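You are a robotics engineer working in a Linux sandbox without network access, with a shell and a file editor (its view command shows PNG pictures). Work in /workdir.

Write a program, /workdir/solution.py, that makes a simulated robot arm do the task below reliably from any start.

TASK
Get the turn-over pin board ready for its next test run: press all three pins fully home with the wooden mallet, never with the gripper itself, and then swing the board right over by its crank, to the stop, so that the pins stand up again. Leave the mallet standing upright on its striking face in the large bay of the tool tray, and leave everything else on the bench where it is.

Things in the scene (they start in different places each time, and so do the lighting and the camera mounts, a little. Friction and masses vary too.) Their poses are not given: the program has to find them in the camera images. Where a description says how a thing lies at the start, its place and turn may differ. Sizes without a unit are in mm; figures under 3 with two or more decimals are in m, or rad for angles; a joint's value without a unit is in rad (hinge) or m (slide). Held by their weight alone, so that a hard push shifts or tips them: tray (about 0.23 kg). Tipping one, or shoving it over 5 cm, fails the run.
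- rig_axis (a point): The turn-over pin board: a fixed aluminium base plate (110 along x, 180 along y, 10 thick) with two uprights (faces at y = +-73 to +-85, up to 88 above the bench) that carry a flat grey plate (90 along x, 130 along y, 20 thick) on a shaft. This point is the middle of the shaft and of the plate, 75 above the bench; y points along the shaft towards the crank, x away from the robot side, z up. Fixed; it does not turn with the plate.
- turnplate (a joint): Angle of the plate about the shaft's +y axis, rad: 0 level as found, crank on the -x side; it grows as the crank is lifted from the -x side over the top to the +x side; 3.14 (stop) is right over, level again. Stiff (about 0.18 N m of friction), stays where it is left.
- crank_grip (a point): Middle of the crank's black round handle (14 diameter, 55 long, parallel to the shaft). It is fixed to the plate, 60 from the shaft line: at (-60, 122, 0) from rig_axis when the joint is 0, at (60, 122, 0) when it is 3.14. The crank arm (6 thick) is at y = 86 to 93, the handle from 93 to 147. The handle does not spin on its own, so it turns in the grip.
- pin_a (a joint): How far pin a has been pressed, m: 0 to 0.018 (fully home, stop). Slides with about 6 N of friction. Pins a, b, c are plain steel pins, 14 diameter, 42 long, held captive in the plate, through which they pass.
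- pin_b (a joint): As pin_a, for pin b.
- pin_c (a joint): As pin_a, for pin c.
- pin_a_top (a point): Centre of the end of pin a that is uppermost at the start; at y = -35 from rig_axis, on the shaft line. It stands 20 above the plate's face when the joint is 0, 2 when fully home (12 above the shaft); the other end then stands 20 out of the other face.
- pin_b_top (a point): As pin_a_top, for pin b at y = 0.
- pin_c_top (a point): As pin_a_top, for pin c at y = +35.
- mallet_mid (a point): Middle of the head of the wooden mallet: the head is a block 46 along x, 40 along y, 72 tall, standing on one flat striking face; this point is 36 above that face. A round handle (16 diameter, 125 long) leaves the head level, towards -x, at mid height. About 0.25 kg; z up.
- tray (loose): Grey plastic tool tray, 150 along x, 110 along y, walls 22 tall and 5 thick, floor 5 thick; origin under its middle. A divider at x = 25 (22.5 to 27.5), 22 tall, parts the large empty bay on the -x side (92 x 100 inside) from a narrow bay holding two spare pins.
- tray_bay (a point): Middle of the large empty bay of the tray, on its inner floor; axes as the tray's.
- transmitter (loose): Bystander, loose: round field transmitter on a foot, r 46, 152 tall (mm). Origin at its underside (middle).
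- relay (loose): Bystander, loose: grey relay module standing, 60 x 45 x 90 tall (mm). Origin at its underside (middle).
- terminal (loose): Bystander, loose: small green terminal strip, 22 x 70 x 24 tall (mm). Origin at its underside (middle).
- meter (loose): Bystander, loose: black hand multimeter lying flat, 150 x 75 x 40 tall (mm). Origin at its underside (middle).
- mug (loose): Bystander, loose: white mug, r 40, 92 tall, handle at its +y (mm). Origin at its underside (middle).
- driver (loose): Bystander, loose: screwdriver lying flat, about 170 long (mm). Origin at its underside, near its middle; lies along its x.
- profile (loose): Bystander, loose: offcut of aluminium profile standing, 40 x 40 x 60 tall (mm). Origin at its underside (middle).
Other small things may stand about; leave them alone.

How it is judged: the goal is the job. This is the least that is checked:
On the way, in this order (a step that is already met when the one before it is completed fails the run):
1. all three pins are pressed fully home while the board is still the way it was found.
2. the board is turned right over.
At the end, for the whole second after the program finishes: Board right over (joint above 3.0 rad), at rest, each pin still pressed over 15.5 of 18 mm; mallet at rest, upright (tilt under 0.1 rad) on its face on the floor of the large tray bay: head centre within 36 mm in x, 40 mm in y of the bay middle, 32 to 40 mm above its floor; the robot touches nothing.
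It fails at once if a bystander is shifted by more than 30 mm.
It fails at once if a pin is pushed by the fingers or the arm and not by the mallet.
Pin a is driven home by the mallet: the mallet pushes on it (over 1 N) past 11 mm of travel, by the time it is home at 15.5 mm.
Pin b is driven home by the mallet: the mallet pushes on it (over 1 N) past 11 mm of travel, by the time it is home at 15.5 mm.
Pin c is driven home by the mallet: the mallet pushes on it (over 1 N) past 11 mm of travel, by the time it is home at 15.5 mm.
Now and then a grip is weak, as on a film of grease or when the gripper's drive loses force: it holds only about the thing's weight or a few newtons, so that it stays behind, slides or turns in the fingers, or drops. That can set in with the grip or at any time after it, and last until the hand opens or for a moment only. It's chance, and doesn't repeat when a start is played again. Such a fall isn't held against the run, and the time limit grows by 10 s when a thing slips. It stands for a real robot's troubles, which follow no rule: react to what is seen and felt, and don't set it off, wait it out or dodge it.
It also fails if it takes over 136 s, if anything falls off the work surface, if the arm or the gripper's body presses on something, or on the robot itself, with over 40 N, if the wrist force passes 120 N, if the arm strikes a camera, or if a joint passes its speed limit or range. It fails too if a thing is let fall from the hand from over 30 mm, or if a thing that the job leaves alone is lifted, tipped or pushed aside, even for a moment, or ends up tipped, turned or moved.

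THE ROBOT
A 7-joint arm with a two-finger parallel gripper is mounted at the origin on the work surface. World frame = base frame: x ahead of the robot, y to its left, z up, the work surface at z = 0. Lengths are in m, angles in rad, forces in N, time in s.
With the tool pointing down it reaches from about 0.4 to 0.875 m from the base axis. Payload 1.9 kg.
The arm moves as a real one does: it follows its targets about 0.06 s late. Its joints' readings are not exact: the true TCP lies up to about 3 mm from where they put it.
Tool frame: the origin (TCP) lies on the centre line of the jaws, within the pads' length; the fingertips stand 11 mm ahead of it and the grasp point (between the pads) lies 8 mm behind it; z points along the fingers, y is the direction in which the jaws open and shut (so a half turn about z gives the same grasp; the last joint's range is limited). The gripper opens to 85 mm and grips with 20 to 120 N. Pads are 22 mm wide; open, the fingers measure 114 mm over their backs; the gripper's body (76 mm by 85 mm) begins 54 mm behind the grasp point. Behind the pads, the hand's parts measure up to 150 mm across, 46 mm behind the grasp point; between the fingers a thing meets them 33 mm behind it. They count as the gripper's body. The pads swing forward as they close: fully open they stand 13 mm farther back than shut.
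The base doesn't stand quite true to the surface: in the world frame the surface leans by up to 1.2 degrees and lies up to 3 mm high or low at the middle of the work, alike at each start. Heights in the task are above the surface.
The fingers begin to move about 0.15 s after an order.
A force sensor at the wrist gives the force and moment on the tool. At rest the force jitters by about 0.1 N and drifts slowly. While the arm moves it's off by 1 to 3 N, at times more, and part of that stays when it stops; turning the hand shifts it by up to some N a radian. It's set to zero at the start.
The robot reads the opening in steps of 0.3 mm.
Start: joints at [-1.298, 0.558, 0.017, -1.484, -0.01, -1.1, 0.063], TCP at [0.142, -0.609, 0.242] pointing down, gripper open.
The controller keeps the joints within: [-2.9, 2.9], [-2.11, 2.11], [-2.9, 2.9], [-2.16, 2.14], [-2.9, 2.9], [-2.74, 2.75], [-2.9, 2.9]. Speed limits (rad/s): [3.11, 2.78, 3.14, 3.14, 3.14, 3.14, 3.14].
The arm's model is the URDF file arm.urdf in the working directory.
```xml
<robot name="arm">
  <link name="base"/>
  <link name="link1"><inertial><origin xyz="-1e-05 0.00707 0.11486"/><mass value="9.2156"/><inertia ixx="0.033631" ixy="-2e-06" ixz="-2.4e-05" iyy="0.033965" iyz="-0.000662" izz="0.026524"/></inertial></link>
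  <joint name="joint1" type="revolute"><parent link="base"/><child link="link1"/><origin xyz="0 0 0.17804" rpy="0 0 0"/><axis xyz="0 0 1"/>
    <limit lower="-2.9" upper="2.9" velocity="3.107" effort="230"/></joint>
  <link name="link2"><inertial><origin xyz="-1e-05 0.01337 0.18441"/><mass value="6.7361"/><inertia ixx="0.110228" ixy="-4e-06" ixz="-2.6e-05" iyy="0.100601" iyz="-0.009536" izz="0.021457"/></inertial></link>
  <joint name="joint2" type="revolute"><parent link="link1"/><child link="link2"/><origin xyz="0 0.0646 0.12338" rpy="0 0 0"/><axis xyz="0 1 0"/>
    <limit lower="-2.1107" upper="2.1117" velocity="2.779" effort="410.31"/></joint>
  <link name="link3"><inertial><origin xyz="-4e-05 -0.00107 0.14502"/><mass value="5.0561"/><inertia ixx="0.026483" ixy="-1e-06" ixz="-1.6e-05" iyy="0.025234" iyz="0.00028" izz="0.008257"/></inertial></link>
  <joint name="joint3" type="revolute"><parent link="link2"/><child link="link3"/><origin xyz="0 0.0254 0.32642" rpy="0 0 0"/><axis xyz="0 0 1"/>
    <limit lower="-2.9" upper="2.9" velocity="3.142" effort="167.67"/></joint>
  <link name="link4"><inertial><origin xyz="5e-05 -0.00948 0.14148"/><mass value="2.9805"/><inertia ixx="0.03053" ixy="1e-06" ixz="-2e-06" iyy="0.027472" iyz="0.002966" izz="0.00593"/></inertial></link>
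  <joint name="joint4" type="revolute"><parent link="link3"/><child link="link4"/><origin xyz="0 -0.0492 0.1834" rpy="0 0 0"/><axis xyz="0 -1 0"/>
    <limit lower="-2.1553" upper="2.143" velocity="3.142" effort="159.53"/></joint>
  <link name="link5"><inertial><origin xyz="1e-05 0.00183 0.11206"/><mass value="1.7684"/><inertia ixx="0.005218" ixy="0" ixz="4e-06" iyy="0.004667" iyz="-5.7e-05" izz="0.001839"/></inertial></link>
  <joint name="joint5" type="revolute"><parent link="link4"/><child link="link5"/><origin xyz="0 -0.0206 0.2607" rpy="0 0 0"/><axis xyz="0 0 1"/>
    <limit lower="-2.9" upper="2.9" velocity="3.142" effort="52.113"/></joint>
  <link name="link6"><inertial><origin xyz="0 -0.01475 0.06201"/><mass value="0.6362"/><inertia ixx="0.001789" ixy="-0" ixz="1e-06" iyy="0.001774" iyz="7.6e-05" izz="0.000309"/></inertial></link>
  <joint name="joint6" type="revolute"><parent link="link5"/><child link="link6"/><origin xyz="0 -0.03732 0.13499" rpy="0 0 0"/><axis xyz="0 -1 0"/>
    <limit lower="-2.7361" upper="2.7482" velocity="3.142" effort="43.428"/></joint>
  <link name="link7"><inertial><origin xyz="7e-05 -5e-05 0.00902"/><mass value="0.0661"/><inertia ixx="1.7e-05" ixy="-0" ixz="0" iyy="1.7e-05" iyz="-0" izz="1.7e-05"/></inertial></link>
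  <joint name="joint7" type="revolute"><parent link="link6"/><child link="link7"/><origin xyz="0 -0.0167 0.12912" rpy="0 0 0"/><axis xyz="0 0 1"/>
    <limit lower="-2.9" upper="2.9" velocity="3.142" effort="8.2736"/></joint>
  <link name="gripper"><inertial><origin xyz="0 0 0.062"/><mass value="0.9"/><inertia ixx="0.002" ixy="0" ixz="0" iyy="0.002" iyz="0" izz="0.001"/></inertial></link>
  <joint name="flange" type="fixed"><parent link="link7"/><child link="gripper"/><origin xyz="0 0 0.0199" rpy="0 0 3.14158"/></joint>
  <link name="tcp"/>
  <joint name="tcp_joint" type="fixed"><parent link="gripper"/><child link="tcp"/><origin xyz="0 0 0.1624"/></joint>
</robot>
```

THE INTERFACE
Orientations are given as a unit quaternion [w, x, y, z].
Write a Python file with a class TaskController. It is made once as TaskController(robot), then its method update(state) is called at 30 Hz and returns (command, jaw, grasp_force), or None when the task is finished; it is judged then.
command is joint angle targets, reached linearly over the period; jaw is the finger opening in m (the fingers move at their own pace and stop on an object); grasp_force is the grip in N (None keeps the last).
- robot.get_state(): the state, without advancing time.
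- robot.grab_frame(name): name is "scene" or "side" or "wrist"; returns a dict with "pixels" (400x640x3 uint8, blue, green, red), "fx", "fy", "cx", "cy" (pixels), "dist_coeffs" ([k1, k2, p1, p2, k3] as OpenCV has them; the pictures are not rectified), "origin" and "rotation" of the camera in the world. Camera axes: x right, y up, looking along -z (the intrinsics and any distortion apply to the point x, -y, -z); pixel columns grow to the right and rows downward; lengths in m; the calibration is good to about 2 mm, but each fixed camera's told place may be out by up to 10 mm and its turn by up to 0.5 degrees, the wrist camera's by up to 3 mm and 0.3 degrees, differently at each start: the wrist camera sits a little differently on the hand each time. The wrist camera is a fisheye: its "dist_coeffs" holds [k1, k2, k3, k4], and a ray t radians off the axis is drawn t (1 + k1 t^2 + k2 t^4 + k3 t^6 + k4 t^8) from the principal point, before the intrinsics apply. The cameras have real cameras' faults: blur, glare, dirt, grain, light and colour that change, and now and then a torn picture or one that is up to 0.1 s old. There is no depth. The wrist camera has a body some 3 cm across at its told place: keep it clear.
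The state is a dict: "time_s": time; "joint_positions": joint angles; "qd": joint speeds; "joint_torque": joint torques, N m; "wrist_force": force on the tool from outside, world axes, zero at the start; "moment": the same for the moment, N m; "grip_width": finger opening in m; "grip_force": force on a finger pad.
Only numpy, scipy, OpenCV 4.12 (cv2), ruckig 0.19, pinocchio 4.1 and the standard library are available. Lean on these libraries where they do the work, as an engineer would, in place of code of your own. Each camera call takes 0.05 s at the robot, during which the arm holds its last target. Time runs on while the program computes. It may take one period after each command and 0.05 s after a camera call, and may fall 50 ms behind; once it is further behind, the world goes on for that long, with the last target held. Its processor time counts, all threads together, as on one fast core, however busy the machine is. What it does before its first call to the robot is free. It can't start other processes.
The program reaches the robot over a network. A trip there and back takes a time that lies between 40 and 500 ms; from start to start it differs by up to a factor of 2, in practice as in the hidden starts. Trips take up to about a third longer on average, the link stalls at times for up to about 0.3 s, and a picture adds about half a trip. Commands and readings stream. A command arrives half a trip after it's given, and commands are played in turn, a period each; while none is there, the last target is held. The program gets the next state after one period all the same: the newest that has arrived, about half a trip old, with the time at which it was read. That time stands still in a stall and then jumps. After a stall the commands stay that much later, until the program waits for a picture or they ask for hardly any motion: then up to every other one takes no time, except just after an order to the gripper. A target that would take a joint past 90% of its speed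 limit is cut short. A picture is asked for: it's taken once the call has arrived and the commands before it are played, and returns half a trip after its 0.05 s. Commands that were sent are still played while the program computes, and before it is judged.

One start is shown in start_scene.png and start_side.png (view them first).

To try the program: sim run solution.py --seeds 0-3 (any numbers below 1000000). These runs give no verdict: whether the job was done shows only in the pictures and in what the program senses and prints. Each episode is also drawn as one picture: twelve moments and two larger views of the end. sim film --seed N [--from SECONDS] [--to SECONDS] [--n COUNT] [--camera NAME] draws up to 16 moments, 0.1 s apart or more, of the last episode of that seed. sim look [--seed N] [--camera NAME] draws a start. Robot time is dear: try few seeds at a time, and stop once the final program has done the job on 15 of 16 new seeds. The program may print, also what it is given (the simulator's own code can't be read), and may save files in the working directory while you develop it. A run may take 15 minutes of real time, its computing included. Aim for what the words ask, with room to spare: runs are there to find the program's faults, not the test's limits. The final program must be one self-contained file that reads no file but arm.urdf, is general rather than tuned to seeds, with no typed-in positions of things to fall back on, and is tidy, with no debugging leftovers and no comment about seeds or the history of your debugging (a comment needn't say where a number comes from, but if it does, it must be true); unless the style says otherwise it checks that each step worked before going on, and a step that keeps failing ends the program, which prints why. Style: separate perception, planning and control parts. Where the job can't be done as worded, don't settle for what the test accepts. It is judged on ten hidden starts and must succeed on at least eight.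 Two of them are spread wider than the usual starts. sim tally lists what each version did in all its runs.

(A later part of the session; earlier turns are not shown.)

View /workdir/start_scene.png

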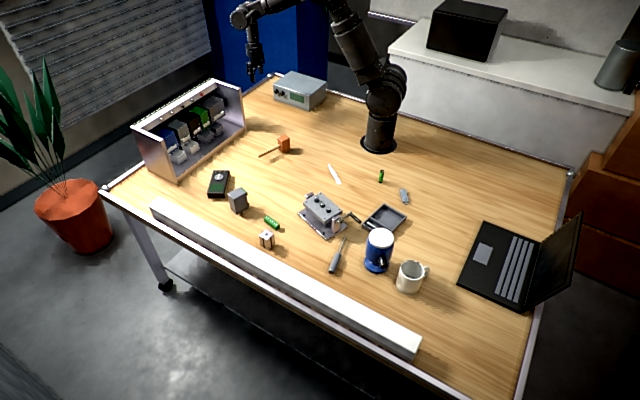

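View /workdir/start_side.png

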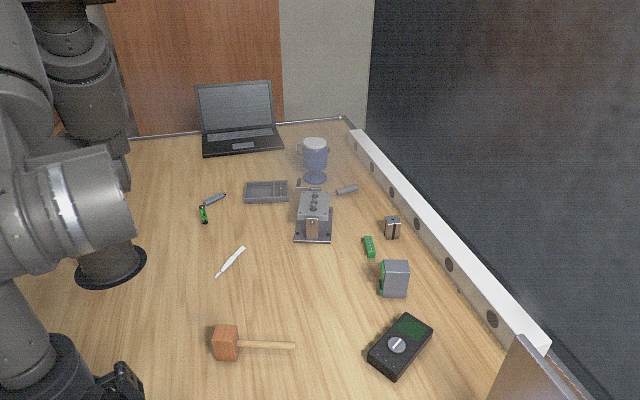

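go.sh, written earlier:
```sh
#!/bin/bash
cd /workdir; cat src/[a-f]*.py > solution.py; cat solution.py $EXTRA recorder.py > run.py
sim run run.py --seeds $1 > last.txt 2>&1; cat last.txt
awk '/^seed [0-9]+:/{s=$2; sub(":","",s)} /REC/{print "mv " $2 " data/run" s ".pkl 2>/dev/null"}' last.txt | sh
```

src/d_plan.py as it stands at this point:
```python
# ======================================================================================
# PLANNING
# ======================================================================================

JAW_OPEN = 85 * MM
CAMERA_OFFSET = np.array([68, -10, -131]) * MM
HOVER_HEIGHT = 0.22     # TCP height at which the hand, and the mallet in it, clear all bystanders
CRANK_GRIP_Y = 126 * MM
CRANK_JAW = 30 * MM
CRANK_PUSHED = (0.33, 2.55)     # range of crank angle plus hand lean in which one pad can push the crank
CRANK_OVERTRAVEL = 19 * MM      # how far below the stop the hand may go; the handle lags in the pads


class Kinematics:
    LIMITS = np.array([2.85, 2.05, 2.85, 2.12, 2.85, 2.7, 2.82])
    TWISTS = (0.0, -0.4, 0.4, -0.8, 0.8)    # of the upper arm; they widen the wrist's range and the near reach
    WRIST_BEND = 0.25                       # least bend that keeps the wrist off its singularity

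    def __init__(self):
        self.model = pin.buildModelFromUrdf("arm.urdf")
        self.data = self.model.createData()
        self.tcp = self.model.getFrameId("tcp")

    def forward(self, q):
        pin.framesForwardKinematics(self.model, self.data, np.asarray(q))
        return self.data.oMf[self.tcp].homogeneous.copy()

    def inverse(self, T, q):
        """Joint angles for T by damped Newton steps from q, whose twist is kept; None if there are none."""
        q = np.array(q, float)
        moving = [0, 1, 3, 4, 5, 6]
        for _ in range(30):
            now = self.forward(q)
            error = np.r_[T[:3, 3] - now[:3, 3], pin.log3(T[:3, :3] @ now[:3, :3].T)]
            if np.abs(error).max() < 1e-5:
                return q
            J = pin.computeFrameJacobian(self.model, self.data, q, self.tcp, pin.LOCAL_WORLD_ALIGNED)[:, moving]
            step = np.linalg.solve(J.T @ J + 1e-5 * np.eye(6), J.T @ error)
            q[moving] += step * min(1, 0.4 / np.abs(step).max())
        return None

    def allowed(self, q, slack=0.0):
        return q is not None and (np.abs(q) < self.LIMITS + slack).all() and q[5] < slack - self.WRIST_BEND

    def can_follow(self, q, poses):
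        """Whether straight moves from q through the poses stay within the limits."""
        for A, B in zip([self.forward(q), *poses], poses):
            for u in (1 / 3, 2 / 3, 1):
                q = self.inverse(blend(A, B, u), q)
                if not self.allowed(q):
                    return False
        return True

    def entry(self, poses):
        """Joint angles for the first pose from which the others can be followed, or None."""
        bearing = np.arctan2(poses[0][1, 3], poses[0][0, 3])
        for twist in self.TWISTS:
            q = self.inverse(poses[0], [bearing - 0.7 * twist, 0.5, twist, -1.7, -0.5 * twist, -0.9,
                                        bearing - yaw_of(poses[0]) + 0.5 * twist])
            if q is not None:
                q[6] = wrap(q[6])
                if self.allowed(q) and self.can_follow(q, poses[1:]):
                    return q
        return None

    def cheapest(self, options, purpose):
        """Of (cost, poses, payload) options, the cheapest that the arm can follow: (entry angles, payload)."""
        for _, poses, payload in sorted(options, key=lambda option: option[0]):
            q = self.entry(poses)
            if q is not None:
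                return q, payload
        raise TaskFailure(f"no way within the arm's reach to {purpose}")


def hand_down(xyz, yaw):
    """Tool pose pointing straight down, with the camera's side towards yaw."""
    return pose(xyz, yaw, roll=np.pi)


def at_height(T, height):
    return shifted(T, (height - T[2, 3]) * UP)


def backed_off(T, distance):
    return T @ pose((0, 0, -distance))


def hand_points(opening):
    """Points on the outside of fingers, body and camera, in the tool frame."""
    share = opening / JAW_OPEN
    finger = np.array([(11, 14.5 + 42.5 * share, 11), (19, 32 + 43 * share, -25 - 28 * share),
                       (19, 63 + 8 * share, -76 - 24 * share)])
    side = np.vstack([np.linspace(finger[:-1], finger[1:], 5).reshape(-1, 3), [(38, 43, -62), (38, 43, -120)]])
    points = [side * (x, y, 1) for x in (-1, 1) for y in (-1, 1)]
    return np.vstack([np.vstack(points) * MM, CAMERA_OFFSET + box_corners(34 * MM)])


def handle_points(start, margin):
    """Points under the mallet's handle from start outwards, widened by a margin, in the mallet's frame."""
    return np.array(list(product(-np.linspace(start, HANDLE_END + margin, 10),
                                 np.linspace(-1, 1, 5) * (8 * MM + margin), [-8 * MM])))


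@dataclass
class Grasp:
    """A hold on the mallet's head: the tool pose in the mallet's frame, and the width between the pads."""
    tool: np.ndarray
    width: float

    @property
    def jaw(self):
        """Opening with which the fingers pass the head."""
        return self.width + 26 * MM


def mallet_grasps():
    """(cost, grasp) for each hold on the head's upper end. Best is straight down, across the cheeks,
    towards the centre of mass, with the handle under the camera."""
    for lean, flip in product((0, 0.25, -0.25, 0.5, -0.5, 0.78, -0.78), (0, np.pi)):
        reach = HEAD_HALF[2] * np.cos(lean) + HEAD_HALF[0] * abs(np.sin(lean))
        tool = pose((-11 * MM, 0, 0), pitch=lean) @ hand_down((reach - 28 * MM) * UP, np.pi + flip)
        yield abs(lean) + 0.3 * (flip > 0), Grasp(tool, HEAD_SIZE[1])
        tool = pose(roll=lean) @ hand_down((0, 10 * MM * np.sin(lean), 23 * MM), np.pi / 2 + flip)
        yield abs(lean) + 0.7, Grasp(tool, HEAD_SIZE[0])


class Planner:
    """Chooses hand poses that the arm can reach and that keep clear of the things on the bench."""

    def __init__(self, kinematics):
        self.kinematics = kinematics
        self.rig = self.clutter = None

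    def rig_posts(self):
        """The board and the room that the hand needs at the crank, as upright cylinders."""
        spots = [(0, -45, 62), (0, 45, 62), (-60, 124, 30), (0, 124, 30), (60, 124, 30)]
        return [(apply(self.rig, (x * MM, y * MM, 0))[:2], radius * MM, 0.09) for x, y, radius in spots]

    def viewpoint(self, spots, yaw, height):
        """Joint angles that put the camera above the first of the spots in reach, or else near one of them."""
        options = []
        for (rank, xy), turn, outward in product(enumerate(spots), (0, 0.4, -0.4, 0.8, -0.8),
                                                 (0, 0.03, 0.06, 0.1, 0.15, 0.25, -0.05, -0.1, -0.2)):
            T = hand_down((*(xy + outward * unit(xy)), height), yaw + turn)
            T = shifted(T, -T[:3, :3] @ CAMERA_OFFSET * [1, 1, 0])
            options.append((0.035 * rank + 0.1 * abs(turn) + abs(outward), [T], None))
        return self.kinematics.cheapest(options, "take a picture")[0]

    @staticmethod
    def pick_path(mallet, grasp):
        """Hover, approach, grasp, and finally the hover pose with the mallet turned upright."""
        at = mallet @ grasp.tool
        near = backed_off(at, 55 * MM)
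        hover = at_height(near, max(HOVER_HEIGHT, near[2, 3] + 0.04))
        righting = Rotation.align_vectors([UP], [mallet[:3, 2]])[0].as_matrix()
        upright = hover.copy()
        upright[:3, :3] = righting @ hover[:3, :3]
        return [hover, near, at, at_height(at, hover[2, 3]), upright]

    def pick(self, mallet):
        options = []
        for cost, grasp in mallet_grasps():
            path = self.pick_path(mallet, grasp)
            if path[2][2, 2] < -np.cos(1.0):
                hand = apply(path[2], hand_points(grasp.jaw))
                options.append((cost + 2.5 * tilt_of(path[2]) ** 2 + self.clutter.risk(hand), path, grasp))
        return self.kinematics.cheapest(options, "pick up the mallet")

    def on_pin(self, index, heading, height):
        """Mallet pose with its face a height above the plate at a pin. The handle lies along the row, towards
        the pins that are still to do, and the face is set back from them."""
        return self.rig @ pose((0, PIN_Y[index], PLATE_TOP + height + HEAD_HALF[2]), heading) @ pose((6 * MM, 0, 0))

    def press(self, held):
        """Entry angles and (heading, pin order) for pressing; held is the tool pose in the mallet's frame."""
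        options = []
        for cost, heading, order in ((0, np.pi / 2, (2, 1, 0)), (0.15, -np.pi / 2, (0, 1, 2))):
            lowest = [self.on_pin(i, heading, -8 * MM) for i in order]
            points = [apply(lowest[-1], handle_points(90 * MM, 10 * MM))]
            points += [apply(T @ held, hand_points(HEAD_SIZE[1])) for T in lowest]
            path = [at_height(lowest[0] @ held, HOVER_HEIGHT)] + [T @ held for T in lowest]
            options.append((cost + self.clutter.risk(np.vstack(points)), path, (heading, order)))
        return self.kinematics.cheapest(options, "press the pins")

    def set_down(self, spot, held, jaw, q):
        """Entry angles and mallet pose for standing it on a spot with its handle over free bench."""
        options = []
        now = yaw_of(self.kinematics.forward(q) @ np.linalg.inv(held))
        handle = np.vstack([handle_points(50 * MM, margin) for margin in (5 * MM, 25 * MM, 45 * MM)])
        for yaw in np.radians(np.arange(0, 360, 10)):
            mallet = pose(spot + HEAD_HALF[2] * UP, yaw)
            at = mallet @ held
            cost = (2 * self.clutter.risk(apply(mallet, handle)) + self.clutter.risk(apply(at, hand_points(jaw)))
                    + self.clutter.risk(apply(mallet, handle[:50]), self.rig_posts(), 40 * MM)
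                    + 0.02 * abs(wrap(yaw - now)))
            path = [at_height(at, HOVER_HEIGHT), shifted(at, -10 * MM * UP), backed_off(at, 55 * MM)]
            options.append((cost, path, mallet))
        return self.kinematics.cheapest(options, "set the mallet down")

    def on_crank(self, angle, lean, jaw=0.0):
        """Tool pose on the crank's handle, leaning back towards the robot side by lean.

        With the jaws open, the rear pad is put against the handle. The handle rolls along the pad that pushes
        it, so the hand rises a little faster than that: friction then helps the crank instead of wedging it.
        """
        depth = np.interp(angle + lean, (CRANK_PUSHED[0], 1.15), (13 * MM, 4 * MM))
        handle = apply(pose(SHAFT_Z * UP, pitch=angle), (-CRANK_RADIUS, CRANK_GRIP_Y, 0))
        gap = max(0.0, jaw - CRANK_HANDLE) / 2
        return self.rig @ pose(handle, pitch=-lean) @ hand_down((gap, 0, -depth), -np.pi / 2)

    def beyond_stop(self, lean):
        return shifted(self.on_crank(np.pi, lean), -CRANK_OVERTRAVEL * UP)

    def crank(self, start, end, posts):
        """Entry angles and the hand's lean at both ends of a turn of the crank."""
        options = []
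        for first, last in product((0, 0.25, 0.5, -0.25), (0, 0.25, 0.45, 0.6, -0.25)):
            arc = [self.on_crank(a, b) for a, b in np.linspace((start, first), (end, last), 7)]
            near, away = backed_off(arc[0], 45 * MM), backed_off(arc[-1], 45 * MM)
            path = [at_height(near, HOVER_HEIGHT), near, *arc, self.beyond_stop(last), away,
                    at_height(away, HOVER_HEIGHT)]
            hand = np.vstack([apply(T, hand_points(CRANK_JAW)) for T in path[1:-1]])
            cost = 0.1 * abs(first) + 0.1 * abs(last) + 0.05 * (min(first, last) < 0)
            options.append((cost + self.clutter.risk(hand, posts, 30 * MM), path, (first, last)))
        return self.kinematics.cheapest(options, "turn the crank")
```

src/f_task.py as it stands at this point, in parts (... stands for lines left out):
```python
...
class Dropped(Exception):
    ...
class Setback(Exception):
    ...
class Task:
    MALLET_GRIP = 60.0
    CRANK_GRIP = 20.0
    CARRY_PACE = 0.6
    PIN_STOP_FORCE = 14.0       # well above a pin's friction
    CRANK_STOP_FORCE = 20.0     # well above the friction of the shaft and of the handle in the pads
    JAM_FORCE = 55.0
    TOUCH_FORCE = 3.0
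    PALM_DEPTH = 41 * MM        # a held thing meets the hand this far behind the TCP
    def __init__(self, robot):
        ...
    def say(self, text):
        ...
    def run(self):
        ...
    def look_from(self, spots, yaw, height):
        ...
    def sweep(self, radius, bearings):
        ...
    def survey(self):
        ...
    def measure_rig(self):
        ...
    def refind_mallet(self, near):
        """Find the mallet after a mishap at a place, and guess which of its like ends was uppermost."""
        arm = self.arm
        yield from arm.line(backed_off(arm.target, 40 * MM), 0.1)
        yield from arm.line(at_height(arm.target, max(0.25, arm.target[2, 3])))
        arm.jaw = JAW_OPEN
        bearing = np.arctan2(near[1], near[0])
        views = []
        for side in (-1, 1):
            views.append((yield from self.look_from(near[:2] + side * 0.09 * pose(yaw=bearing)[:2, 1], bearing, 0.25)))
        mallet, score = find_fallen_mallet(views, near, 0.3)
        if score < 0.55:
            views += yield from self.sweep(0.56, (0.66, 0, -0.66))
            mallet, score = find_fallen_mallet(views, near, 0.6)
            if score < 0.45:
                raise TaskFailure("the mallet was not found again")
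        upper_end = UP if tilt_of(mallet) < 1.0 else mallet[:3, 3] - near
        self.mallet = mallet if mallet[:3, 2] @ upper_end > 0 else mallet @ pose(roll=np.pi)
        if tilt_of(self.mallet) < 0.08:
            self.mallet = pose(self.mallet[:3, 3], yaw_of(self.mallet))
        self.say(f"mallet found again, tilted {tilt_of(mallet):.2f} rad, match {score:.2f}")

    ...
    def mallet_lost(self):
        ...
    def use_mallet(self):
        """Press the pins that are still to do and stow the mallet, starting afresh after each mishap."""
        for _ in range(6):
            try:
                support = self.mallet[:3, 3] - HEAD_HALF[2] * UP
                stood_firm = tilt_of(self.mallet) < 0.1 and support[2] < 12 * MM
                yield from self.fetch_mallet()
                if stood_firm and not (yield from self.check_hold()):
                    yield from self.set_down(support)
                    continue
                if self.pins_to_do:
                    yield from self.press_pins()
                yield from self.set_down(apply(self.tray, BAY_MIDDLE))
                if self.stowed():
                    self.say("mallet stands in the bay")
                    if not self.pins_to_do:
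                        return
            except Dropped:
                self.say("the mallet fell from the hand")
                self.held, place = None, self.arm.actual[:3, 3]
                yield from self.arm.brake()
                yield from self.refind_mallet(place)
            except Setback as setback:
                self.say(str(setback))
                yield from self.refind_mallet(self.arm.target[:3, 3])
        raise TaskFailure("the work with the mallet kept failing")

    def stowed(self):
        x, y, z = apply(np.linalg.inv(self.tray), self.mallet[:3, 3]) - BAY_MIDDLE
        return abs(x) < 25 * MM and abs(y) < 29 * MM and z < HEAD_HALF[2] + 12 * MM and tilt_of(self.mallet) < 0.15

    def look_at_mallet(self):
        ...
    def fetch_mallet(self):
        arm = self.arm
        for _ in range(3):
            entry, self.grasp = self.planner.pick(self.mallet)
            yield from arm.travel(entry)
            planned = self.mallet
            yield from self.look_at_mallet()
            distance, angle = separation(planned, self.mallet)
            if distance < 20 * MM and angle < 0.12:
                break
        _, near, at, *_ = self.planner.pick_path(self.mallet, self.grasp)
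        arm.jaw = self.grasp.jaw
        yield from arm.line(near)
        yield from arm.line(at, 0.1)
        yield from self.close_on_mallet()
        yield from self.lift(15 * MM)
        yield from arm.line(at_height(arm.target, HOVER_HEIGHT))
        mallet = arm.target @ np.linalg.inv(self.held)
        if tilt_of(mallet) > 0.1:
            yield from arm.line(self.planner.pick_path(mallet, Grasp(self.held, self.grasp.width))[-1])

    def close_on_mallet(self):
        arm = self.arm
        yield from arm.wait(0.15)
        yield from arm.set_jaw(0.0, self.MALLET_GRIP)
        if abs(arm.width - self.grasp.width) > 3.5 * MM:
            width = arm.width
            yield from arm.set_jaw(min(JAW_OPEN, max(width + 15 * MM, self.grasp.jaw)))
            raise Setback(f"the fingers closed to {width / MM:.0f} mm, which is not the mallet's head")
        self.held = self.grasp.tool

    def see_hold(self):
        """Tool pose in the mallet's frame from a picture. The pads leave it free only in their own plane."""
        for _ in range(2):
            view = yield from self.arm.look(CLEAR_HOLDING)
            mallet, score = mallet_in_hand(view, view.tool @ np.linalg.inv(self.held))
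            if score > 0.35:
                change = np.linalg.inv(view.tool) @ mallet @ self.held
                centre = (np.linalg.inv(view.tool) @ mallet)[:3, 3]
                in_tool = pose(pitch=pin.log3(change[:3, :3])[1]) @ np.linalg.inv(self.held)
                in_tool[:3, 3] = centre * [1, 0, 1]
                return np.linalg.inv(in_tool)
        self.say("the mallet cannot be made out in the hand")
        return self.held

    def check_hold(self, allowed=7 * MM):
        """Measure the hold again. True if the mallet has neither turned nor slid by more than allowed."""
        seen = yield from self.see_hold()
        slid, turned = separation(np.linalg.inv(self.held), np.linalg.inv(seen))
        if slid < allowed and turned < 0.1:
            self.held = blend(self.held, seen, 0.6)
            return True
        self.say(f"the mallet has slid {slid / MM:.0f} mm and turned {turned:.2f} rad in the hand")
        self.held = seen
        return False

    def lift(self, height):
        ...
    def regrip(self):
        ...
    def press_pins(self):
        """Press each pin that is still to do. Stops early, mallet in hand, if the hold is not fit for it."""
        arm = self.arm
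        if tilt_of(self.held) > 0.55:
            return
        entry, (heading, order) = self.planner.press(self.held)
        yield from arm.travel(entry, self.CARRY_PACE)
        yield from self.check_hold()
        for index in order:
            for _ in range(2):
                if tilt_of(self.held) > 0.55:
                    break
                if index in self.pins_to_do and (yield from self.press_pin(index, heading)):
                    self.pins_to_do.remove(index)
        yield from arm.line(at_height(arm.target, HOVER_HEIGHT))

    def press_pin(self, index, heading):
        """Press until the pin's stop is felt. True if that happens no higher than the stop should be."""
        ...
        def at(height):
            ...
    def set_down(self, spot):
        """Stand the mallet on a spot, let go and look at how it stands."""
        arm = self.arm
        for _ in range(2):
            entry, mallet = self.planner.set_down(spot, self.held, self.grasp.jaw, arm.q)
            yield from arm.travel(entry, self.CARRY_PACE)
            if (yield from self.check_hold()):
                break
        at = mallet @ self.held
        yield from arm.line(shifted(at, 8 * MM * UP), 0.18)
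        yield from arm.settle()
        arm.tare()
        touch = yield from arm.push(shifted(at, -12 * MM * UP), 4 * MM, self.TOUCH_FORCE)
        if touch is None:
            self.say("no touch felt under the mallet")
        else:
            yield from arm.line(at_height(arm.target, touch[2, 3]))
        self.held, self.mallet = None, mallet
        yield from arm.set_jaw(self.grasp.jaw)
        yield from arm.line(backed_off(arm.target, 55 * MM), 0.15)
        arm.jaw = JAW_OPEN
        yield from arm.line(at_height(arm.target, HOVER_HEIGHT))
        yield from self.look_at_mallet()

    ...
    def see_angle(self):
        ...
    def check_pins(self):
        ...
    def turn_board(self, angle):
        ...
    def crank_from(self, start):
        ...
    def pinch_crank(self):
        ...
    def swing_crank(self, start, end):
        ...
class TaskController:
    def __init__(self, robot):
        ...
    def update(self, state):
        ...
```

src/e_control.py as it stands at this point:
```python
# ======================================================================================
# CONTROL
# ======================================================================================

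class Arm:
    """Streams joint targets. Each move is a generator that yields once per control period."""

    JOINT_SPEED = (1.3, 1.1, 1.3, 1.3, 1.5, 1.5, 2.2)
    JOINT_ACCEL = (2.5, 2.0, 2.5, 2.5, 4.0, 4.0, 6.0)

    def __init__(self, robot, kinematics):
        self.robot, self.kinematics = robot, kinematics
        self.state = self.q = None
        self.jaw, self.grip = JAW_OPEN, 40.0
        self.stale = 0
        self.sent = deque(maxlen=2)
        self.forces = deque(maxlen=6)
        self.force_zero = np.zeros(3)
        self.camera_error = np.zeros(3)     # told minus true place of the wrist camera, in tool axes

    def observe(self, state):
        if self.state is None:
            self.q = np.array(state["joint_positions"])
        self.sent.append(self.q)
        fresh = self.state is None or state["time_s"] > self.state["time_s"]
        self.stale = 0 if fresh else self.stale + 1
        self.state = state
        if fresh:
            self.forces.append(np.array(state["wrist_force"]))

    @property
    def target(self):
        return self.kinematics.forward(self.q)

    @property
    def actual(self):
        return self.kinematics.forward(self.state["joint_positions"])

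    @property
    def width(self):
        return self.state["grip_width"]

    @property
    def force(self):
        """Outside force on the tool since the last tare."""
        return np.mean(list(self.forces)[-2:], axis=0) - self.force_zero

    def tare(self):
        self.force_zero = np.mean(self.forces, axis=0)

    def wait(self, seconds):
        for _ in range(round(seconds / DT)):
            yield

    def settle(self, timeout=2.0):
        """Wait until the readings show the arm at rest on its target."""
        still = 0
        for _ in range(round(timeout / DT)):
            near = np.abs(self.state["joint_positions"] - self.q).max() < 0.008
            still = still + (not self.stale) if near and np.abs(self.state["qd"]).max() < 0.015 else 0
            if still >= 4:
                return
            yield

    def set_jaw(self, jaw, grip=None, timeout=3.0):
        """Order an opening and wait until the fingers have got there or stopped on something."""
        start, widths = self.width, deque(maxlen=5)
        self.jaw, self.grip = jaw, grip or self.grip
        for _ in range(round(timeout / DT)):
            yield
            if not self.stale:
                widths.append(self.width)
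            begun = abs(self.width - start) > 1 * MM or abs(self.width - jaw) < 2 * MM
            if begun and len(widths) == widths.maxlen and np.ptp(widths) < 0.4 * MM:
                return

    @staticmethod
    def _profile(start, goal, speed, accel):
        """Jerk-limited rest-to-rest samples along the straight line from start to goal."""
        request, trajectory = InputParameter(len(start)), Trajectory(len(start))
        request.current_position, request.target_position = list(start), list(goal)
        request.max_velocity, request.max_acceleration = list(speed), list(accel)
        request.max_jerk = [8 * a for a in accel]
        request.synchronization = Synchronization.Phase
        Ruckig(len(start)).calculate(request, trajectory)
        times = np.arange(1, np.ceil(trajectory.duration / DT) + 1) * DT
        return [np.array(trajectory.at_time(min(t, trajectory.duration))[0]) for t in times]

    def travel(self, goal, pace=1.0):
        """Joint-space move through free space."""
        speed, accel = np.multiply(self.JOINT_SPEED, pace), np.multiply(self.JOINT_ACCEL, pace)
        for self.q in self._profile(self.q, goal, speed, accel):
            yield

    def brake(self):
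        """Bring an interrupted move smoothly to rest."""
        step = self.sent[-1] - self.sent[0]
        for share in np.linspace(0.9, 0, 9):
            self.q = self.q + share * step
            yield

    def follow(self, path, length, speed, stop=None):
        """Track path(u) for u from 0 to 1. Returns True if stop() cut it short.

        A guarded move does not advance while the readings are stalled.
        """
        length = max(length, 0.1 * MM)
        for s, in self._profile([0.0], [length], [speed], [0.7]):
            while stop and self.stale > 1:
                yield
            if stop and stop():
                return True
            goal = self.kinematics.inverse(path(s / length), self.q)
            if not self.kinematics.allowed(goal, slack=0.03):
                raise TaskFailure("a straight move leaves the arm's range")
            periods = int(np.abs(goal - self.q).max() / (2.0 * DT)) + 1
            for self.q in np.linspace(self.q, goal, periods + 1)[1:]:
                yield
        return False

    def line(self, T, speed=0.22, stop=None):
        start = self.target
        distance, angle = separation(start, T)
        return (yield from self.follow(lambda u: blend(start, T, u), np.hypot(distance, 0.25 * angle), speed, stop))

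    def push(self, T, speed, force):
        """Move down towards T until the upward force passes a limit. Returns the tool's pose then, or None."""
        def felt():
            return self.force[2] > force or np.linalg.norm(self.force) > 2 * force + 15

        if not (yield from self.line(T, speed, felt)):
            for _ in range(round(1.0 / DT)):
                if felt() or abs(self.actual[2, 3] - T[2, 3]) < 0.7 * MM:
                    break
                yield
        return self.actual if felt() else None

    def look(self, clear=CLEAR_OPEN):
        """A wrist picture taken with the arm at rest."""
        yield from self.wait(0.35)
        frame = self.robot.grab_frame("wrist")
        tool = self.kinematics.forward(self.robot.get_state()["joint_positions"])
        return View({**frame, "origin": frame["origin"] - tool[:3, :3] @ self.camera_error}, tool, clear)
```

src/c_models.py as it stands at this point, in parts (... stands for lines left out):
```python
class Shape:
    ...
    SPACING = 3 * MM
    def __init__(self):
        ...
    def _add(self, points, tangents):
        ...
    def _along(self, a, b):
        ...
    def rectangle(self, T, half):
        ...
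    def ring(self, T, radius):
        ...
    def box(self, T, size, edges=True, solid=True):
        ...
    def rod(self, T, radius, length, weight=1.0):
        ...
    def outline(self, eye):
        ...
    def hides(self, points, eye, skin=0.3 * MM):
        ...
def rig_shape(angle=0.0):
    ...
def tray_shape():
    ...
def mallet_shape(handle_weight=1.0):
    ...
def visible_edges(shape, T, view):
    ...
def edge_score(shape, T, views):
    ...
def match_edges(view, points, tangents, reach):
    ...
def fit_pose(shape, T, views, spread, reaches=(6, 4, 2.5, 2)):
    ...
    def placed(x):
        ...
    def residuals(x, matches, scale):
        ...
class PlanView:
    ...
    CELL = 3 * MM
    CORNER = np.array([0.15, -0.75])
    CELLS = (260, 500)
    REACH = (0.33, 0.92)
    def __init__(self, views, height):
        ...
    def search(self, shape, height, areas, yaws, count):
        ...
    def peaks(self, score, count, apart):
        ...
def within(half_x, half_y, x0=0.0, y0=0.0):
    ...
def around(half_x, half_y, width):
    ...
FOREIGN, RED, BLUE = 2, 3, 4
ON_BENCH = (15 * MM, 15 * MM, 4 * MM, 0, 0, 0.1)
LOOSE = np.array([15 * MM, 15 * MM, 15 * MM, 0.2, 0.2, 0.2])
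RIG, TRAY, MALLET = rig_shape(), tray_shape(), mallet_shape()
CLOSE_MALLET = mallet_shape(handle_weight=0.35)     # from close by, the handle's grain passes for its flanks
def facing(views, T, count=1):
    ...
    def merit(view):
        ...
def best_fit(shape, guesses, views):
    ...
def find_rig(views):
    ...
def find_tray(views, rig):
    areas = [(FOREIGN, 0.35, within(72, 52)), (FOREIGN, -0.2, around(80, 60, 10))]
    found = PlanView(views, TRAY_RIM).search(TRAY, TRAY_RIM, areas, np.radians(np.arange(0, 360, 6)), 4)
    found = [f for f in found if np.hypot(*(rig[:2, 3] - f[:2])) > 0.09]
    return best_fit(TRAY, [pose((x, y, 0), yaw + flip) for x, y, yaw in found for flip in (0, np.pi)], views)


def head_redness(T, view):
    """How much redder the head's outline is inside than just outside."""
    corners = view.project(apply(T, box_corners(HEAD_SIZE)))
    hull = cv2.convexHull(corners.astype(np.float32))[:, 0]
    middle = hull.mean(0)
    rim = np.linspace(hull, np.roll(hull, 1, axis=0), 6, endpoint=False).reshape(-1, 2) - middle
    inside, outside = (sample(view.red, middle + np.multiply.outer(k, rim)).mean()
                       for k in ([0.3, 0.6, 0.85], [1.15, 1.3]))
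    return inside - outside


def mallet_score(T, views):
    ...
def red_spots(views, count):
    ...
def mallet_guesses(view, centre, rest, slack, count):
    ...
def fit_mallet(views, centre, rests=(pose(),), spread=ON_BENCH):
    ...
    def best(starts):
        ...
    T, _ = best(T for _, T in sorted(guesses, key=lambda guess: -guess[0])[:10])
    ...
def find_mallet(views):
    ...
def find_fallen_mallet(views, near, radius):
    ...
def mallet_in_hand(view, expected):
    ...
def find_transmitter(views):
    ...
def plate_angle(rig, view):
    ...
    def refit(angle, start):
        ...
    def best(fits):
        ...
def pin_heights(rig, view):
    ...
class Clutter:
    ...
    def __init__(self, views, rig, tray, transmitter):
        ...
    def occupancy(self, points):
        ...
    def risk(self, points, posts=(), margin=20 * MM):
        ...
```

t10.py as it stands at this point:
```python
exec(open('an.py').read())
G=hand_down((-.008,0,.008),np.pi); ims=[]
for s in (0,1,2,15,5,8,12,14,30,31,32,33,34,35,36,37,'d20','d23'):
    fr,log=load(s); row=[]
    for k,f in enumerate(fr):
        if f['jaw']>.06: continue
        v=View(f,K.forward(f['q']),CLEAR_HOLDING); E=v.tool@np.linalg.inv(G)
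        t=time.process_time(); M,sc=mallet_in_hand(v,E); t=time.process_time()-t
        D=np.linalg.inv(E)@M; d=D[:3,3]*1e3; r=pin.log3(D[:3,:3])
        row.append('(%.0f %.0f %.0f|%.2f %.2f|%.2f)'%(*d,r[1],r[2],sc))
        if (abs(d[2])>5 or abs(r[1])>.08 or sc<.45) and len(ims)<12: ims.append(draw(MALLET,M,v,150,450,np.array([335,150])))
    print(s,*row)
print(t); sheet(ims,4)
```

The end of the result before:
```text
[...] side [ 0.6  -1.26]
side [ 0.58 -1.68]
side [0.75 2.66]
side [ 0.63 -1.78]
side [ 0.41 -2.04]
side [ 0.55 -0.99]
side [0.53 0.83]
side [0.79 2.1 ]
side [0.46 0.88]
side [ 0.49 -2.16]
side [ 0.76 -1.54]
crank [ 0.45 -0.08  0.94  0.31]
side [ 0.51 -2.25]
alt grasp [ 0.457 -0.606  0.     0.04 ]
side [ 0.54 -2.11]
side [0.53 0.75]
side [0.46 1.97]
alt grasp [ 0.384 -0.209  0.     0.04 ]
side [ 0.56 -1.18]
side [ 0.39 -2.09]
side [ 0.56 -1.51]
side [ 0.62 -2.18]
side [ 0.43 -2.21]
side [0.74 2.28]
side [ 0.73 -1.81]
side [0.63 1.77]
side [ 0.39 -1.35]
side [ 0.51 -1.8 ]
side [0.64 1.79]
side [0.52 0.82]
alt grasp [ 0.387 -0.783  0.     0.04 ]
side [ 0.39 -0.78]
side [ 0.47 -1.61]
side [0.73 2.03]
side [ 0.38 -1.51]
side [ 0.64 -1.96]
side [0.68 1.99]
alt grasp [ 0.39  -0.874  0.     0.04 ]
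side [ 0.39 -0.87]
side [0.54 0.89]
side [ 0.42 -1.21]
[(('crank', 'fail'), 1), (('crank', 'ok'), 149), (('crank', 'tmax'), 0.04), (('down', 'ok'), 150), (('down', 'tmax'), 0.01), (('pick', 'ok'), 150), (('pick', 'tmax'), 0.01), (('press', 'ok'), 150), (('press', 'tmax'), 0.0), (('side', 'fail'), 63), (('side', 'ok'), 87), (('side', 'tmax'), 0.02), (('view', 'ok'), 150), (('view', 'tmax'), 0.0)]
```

```bash
cd /workdir; python3 - <<'E'
s=open('src/d_plan.py').read()
a=s.index("    @staticmethod\n    def pick_path"); b=s.index("    def on_pin")
s=s[:a]+'''    @staticmethod
    def pick_path(mallet, grasp):
        """Hover, approach, grasp and lifted poses."""
        at = mallet @ grasp.tool
        near = backed_off(at, 55 * MM)
        height = max(HOVER_HEIGHT, near[2, 3] + 0.04)
        return [at_height(near, height), near, at, at_height(at, height)]

    @staticmethod
    def rightings(tool, held):
        """Poses a little above the tool's in which the mallet is upright, least swing of the handle first."""
        turn = Rotation.align_vectors([UP], [(tool @ np.linalg.inv(held))[:3, 2]])[0].as_matrix()
        for swing in (0, 0.8, -0.8, 1.5, -1.5):
            T = pose(tool[:3, 3] + 40 * MM * UP, swing)
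            T[:3, :3] = T[:3, :3] @ turn @ tool[:3, :3]
            yield T

    def pick(self, mallet):
        """Entry angles and grasp with which the mallet can be lifted and, if it has toppled, turned upright."""
        options = []
        for cost, grasp in mallet_grasps():
            path = self.pick_path(mallet, grasp)
            if path[2][2, 2] < -np.cos(1.0):
                cost += 2.5 * tilt_of(path[2]) ** 2 + self.clutter.risk(apply(path[2], hand_points(grasp.jaw)))
                if tilt_of(mallet) < TOPPLED:
                    options.append((cost, path, grasp))
                else:
                    options += [(cost, path + [T], grasp) for T in self.rightings(path[-1], grasp.tool)]
        return self.kinematics.cheapest(options, "pick up the mallet")

    def right(self, q, held):
        for T in self.rightings(self.kinematics.forward(q), held):
            if self.kinematics.can_follow(q, [T]):
                return T
        raise TaskFailure("no way within the arm's reach to turn the mallet upright")

'''+s[b:]
s=s.replace("CRANK_GRIP_Y = 126 * MM","TOPPLED = 0.35          # tilt from which the mallet has to be turned upright before it is carried\nCRANK_GRIP_Y = 126 * MM")
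open('src/d_plan.py','w').write(s)
s=open('src/f_task.py').read()
a=s.index("        _, near, at, *_ ="); b=s.index("    def close_on_mallet")
s=s[:a]+'''        _, near, at, lifted = self.planner.pick_path(self.mallet, self.grasp)
        arm.jaw = self.grasp.jaw
        yield from arm.line(near)
        yield from arm.line(at, 0.1)
        yield from self.close_on_mallet()
        yield from self.lift(15 * MM)
        yield from arm.line(at_height(arm.target, lifted[2, 3]))
        if tilt_of(self.mallet) >= TOPPLED:
            yield from arm.line(self.planner.right(arm.q, self.held))

'''+s[b:]
open('src/f_task.py','w').write(s)
E
OMP_NUM_THREADS=1 python3 t11.py | tail -1
cat > inj2.tpl <<'E'


_Plain = TaskController
class TaskController(_Plain):
    """dev only: the fingers stay just off the thing until the program next opens them"""
    MODE = @M@
    def __init__(s, robot):
        super().__init__(robot); s._on = False; s._used = False; s._pinches = 0; s._last = 1; s._stop = False
    def update(s, st):
        out = super().update(st)
        if out is None: return out
        t = s.task; closing = out[1] == 0 and s._last > 0; s._last = out[1]
        if closing and out[2] == 20: s._pinches += 1
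        if t.held is not None and s.arm.force[2] > 14 and s.arm.target[2, 3] > .1: s._stop = True
        trig = [closing, s._stop, s._pinches == 1, t.held is not None and s.arm.target[2, 3] > .13, s._pinches == 2][s.MODE]
        if trig and not s._used: s._on = s._used = True; print('inject', s.MODE, st['time_s'])
        if s._on and (out[1] > 0 or s.MODE == 3 and st['grip_width'] > .041): s._on = False
        return (out[0], [.0412, .0412, .015, .046, .015][s.MODE], out[2]) if s._on else out
E
for m in 0 1 2 3 4; do sed "s/@M@/$m/" inj2.tpl > inj2.py; EXTRA=inj2.py ./go.sh $((40+m)) | grep -v 'REC\|printed\|run$'; done
```

```text
[(('crank', 'fail'), 1), (('crank', 'ok'), 149), (('crank', 'tmax'), 0.04), (('down', 'ok'), 150), (('down', 'tmax'), 0.01), (('pick', 'ok'), 150), (('pick', 'tmax'), 0.01), (('press', 'ok'), 150), (('press', 'tmax'), 0.0), (('side', 'fail'), 49), (('side', 'ok'), 101), (('side', 'tmax'), 0.05), (('view', 'ok'), 150), (('view', 'tmax'), 0.0)]
seed 40: ran (85.96 s, 4.39 s of it while the program computed)
  peaks (forces smoothed over 0.04 s; joint_speed as a share of its limit): {'wrist_N': 39.89, 'joint_speed': 0.68}
    [  6.3 s] match: board 0.62, tray 0.83, mallet 1.05
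    inject 0 18.0
    [ 19.6 s] the mallet has slid 18 mm and turned 0.00 rad in the hand
    [ 22.1 s] taking a new grip
    [ 36.3 s] pin c: stop felt +0.2 mm from where it was expected
    [ 42.4 s] pin b: stop felt -0.5 mm from where it was expected
    [ 48.4 s] pin a: stop felt -0.6 mm from where it was expected
    [ 61.2 s] mallet stands in the bay
    [ 63.7 s] plate at -0.03 rad, pins seen [2.5 2.  2. ] mm above it
    [ 83.5 s] plate at 3.12 rad, stop felt
    [ 83.5 s] done
seed 40 drawn, picture: /workdir/pics/film_34_40.png
seed 41: ran (89.18 s, 4.05 s of it while the program computed)
  peaks (forces smoothed over 0.04 s; joint_speed as a share of its limit): {'wrist_N': 40.3, 'joint_speed': 0.68}
    [  6.2 s] match: board 0.69, tray 0.79, mallet 1.01
    [ 30.0 s] pin c: stop felt -0.2 mm from where it was expected
    inject 1 30.0417
    [ 31.3 s] the mallet has slid 30 mm and turned 0.00 rad in the hand
    [ 34.5 s] taking a new grip
    [ 44.7 s] pin b: stop felt -4.9 mm from where it was expected
    [ 52.2 s] pin a: stop felt -4.9 mm from where it was expected
    [ 65.1 s] mallet stands in the bay
    [ 67.3 s] plate at 0.00 rad, pins seen [1. 1. 1.] mm above it
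    [ 86.8 s] plate at 3.14 rad, stop felt
    [ 86.8 s] done
seed 41 drawn, picture: /workdir/pics/film_35_41.png
seed 42: ran (75.02 s, 3.57 s of it while the program computed)
  peaks (forces smoothed over 0.04 s; joint_speed as a share of its limit): {'wrist_N': 37.48, 'joint_speed': 0.68}
    [  6.0 s] match: board 0.60, tray 0.79, mallet 0.87
    [ 28.0 s] pin c: stop felt -1.2 mm from where it was expected
    [ 33.5 s] pin b: stop felt -0.7 mm from where it was expected
    [ 39.0 s] pin a: stop felt -0.3 mm from where it was expected
    [ 51.4 s] mallet stands in the bay
    [ 53.3 s] plate at 0.02 rad, pins seen [1. 1. 1.] mm above it
    inject 2 57.0417
    [ 72.8 s] plate at 3.09 rad, stop felt
    [ 72.8 s] done
seed 42 drawn, picture: /workdir/pics/film_36_42.png
seed 43: ran (109.72 s, 5.29 s of it while the program computed)
  peaks (forces smoothed over 0.04 s; joint_speed as a share of its limit): {'wrist_N': 46.31, 'joint_speed': 0.68}
    [  6.0 s] match: board 0.67, tray 0.81, mallet 1.00
    inject 3 19.675
    [ 20.6 s] the mallet fell from the hand
    [ 24.8 s] mallet found again, tilted 1.54 rad, match 0.92
    [ 46.6 s] mallet stands in the bay
    [ 63.6 s] pin c: stop felt -1.3 mm from where it was expected
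    [ 69.0 s] pin b: stop felt -0.6 mm from where it was expected
    [ 74.6 s] pin a: stop felt -0.3 mm from where it was expected
    [ 86.6 s] mallet stands in the bay
    [ 88.8 s] plate at -0.03 rad, pins seen [1.5 1.  1.5] mm above it
    [107.4 s] plate at 3.12 rad, stop felt
    [107.4 s] done
seed 43 drawn, picture: /workdir/pics/film_37_43.png
seed 44: ran (78.88 s, 3.68 s of it while the program computed)
  peaks (forces smoothed over 0.04 s; joint_speed as a share of its limit): {'wrist_N': 29.72, 'joint_speed': 0.68}
    [  6.1 s] match: board 0.65, tray 0.82, mallet 0.80
    [ 31.2 s] pin c: stop felt -1.3 mm from where it was expected
    [ 36.9 s] pin b: stop felt -0.9 mm from where it was expected
    [ 42.7 s] pin a: stop felt -0.9 mm from where it was expected
    [ 55.1 s] mallet stands in the bay
    [ 57.2 s] plate at 0.00 rad, pins seen [1.  1.  1.5] mm above it
    inject 4 66.575
    [ 76.6 s] plate at 3.14 rad, stop felt
    [ 76.6 s] done
seed 44 drawn, picture: /workdir/pics/film_38_44.png
```

```bash
cd /workdir; python3 - <<'E'
s=open('src/d_plan.py').read()
s=s.replace("    LIMITS = np.array([2.85, 2.05, 2.85, 2.12, 2.85, 2.7, 2.82])\n","    LIMITS = np.array([2.89, 2.1, 2.89, 2.14, 2.89, 2.73, 2.89])\n    RESERVE = np.array([0.05, 0.05, 0.05, 0.025, 0.05, 0.05, 0.08])     # left by plans for later corrections\n")
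s=s.replace('''    def allowed(self, q, slack=0.0):
        return q is not None and (np.abs(q) < self.LIMITS + slack).all() and q[5] < slack - self.WRIST_BEND''','''    def allowed(self, q, planning=True):
        return (q is not None and (np.abs(q) < self.LIMITS - planning * self.RESERVE).all()
                and q[5] < -self.WRIST_BEND * (1 if planning else 0.5))''')
open('src/d_plan.py','w').write(s)
s=open('src/e_control.py').read()
s=s.replace("allowed(goal, slack=0.03)","allowed(goal, planning=False)")
open('src/e_control.py','w').write(s)
s=open('src/f_task.py').read()
s=s.replace('''            if distance < 20 * MM and angle < 0.12:
                break
        _, near, at, lifted = self.planner.pick_path(self.mallet, self.grasp)
''','''            _, near, at, lifted = self.planner.pick_path(self.mallet, self.grasp)
            if distance < 20 * MM and angle < 0.15 and arm.kinematics.can_follow(arm.q, [near, at, lifted]):
                break
        else:
            raise Setback("the pictures of the mallet do not agree")
''')
s=s.replace('''        seen = yield from self.see_hold()
        slid, turned = separation(np.linalg.inv(self.held), np.linalg.inv(seen))
        if slid < allowed and turned < 0.1:
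            self.held = blend(self.held, seen, 0.6)
            return True
''','''        for _ in range(2):
            seen = yield from self.see_hold()
            slid, turned = separation(np.linalg.inv(self.held), np.linalg.inv(seen))
            if slid < allowed and turned < 0.1:
                self.held = blend(self.held, seen, 0.6)
                return True
''').replace('"""Measure the hold again. True if the mallet has neither turned nor slid by more than allowed."""','"""Measure the hold again. False if two pictures show the mallet turned, or slid by more than allowed."""')
s=s.replace('''        self.say(f"mallet found again''','''        self.tray = refit_tray(self.tray, views)
        self.say(f"mallet found again''')
s=s.replace('''        if touch is None:
            self.say("no touch felt under the mallet")
        else:
            yield from arm.line(at_height(arm.target, touch[2, 3]))
''','''        if touch is not None:
            yield from arm.line(at_height(arm.target, touch[2, 3]))
''').replace('''        yield from arm.line(at_height(arm.target, HOVER_HEIGHT))
        yield from self.look_at_mallet()
''','''        yield from arm.line(at_height(arm.target, HOVER_HEIGHT))
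        if touch is None or touch[2, 3] > at[2, 3] + 7 * MM:
            raise Setback("the mallet did not touch down at the expected height")
        yield from self.look_at_mallet()
''')
s=s.replace('''                if self.stowed():
                    self.say("mallet stands in the bay")
                    if not self.pins_to_do:
                        return
            except Dropped:''','''            except Dropped:''').replace('''                yield from self.refind_mallet(self.arm.target[:3, 3])
''','''                yield from self.refind_mallet(self.arm.target[:3, 3])
            if self.stowed() and not self.pins_to_do:
                self.say("the mallet stands in the bay")
                return
''')
s=s.replace('''and z < HEAD_HALF[2] + 12 * MM and tilt_of(self.mallet) < 0.15''','''and z < HEAD_HALF[2] + 8 * MM and tilt_of(self.mallet) < 0.08''').replace("abs(x) < 25 * MM and abs(y) < 29 * MM","abs(x) < 20 * MM and abs(y) < 24 * MM")
open('src/f_task.py','w').write(s)
s=open('src/c_models.py').read()
s=s.replace('''def head_redness''','''def refit_tray(tray, views):
    """The tray's pose after something may have knocked it."""
    near = facing(views, tray, 2)
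    moved = fit_pose(TRAY, tray, near, (20 * MM, 20 * MM, 0, 0, 0, 0.2), (14, 9, 5, 3, 2))
    return moved if edge_score(TRAY, moved, near) > max(0.55, edge_score(TRAY, tray, near) + 0.1) else tray


def head_redness''')
open('src/c_models.py','w').write(s)
E
cat > inj3.py <<'E'

_mg = mallet_grasps
def mallet_grasps():
    for i, (c, g) in enumerate(_mg()): yield c + (1 if i == 0 else 0), g
E
EXTRA=inj3.py ./go.sh 50-51 | grep -v 'REC\|printed\|run$'
cat > t12.py <<'E'
exec(open('an.py').read())
G=list(mallet_grasps())[2][1].tool; ims=[]
for s in (50,51):
    fr,log=load(s); row=[]
    for k,f in enumerate(fr):
        if f['jaw']>.06: continue
        v=View(f,K.forward(f['q']),CLEAR_HOLDING); E=v.tool@np.linalg.inv(G)
        M,sc=mallet_in_hand(v,E); D=np.linalg.inv(E)@M; d=D[:3,3]*1e3; r=pin.log3(D[:3,:3])
        row.append('(%.0f %.0f %.0f|%.2f %.2f|%.2f)'%(*d,r[1],r[2],sc))
        if len(row)<5: ims.append(draw(MALLET,M,v,80,400,np.array([335,220])))
    print(s,*row)
sheet(ims,4)
E
python3 t12.py
```

View /workdir/m.png

```text
seed 50: ran (87.56 s, 3.8 s of it while the program computed)
  peaks (forces smoothed over 0.04 s; joint_speed as a share of its limit): {'wrist_N': 42.06, 'joint_speed': 0.68}
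    [  6.5 s] match: board 0.62, tray 0.74, mallet 0.88
    [ 32.8 s] pin c: stop felt -4.5 mm from where it was expected
    [ 40.6 s] pin b: stop felt -3.4 mm from where it was expected
    [ 47.2 s] pin a: stop felt -4.0 mm from where it was expected
    [ 61.0 s] the mallet stands in the bay
    [ 63.8 s] plate at 0.00 rad, pins seen [2. 1. 1.] mm above it
    [ 85.0 s] plate at 3.14 rad, stop felt
    [ 85.0 s] done
seed 51: ran (76.96 s, 3.65 s of it while the program computed)
  peaks (forces smoothed over 0.04 s; joint_speed as a share of its limit): {'wrist_N': 35.68, 'joint_speed': 0.68}
    [  6.1 s] match: board 0.64, tray 0.70, mallet 0.96
    [ 28.6 s] pin c: stop felt -1.5 mm from where it was expected
    [ 34.6 s] pin b: stop felt -2.2 mm from where it was expected
    [ 40.5 s] pin a: stop felt -2.4 mm from where it was expected
    [ 52.5 s] the mallet stands in the bay
    [ 54.7 s] plate at -0.03 rad, pins seen [2.  1.5 1.5] mm above it
    [ 74.7 s] plate at 3.14 rad, stop felt
    [ 74.7 s] done
seed 50 drawn, picture: /workdir/pics/film_40_50.png
seed 51 drawn, picture: /workdir/pics/film_40_51.png
50 (-2 -1 -1|-0.00 0.01|0.48) (-2 -0 -2|-0.00 0.00|0.45) (-2 -2 -4|-0.00 0.05|0.55) (0 -1 -1|0.00 0.01|0.52) (-3 -1 -3|0.00 0.04|0.51) (-3 -2 -4|-0.00 0.04|0.52) (-1 -2 -3|-0.00 0.01|0.48)
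Traceback (most recent call last):
  File "/workdir/t12.py", line 4, in <module>
    fr,log=load(s); row=[]
           ~~~~^^^
  File "<string>", line 3, in load
FileNotFoundError: [Errno 2] No such file or directory: 'data/run51.pkl'
```

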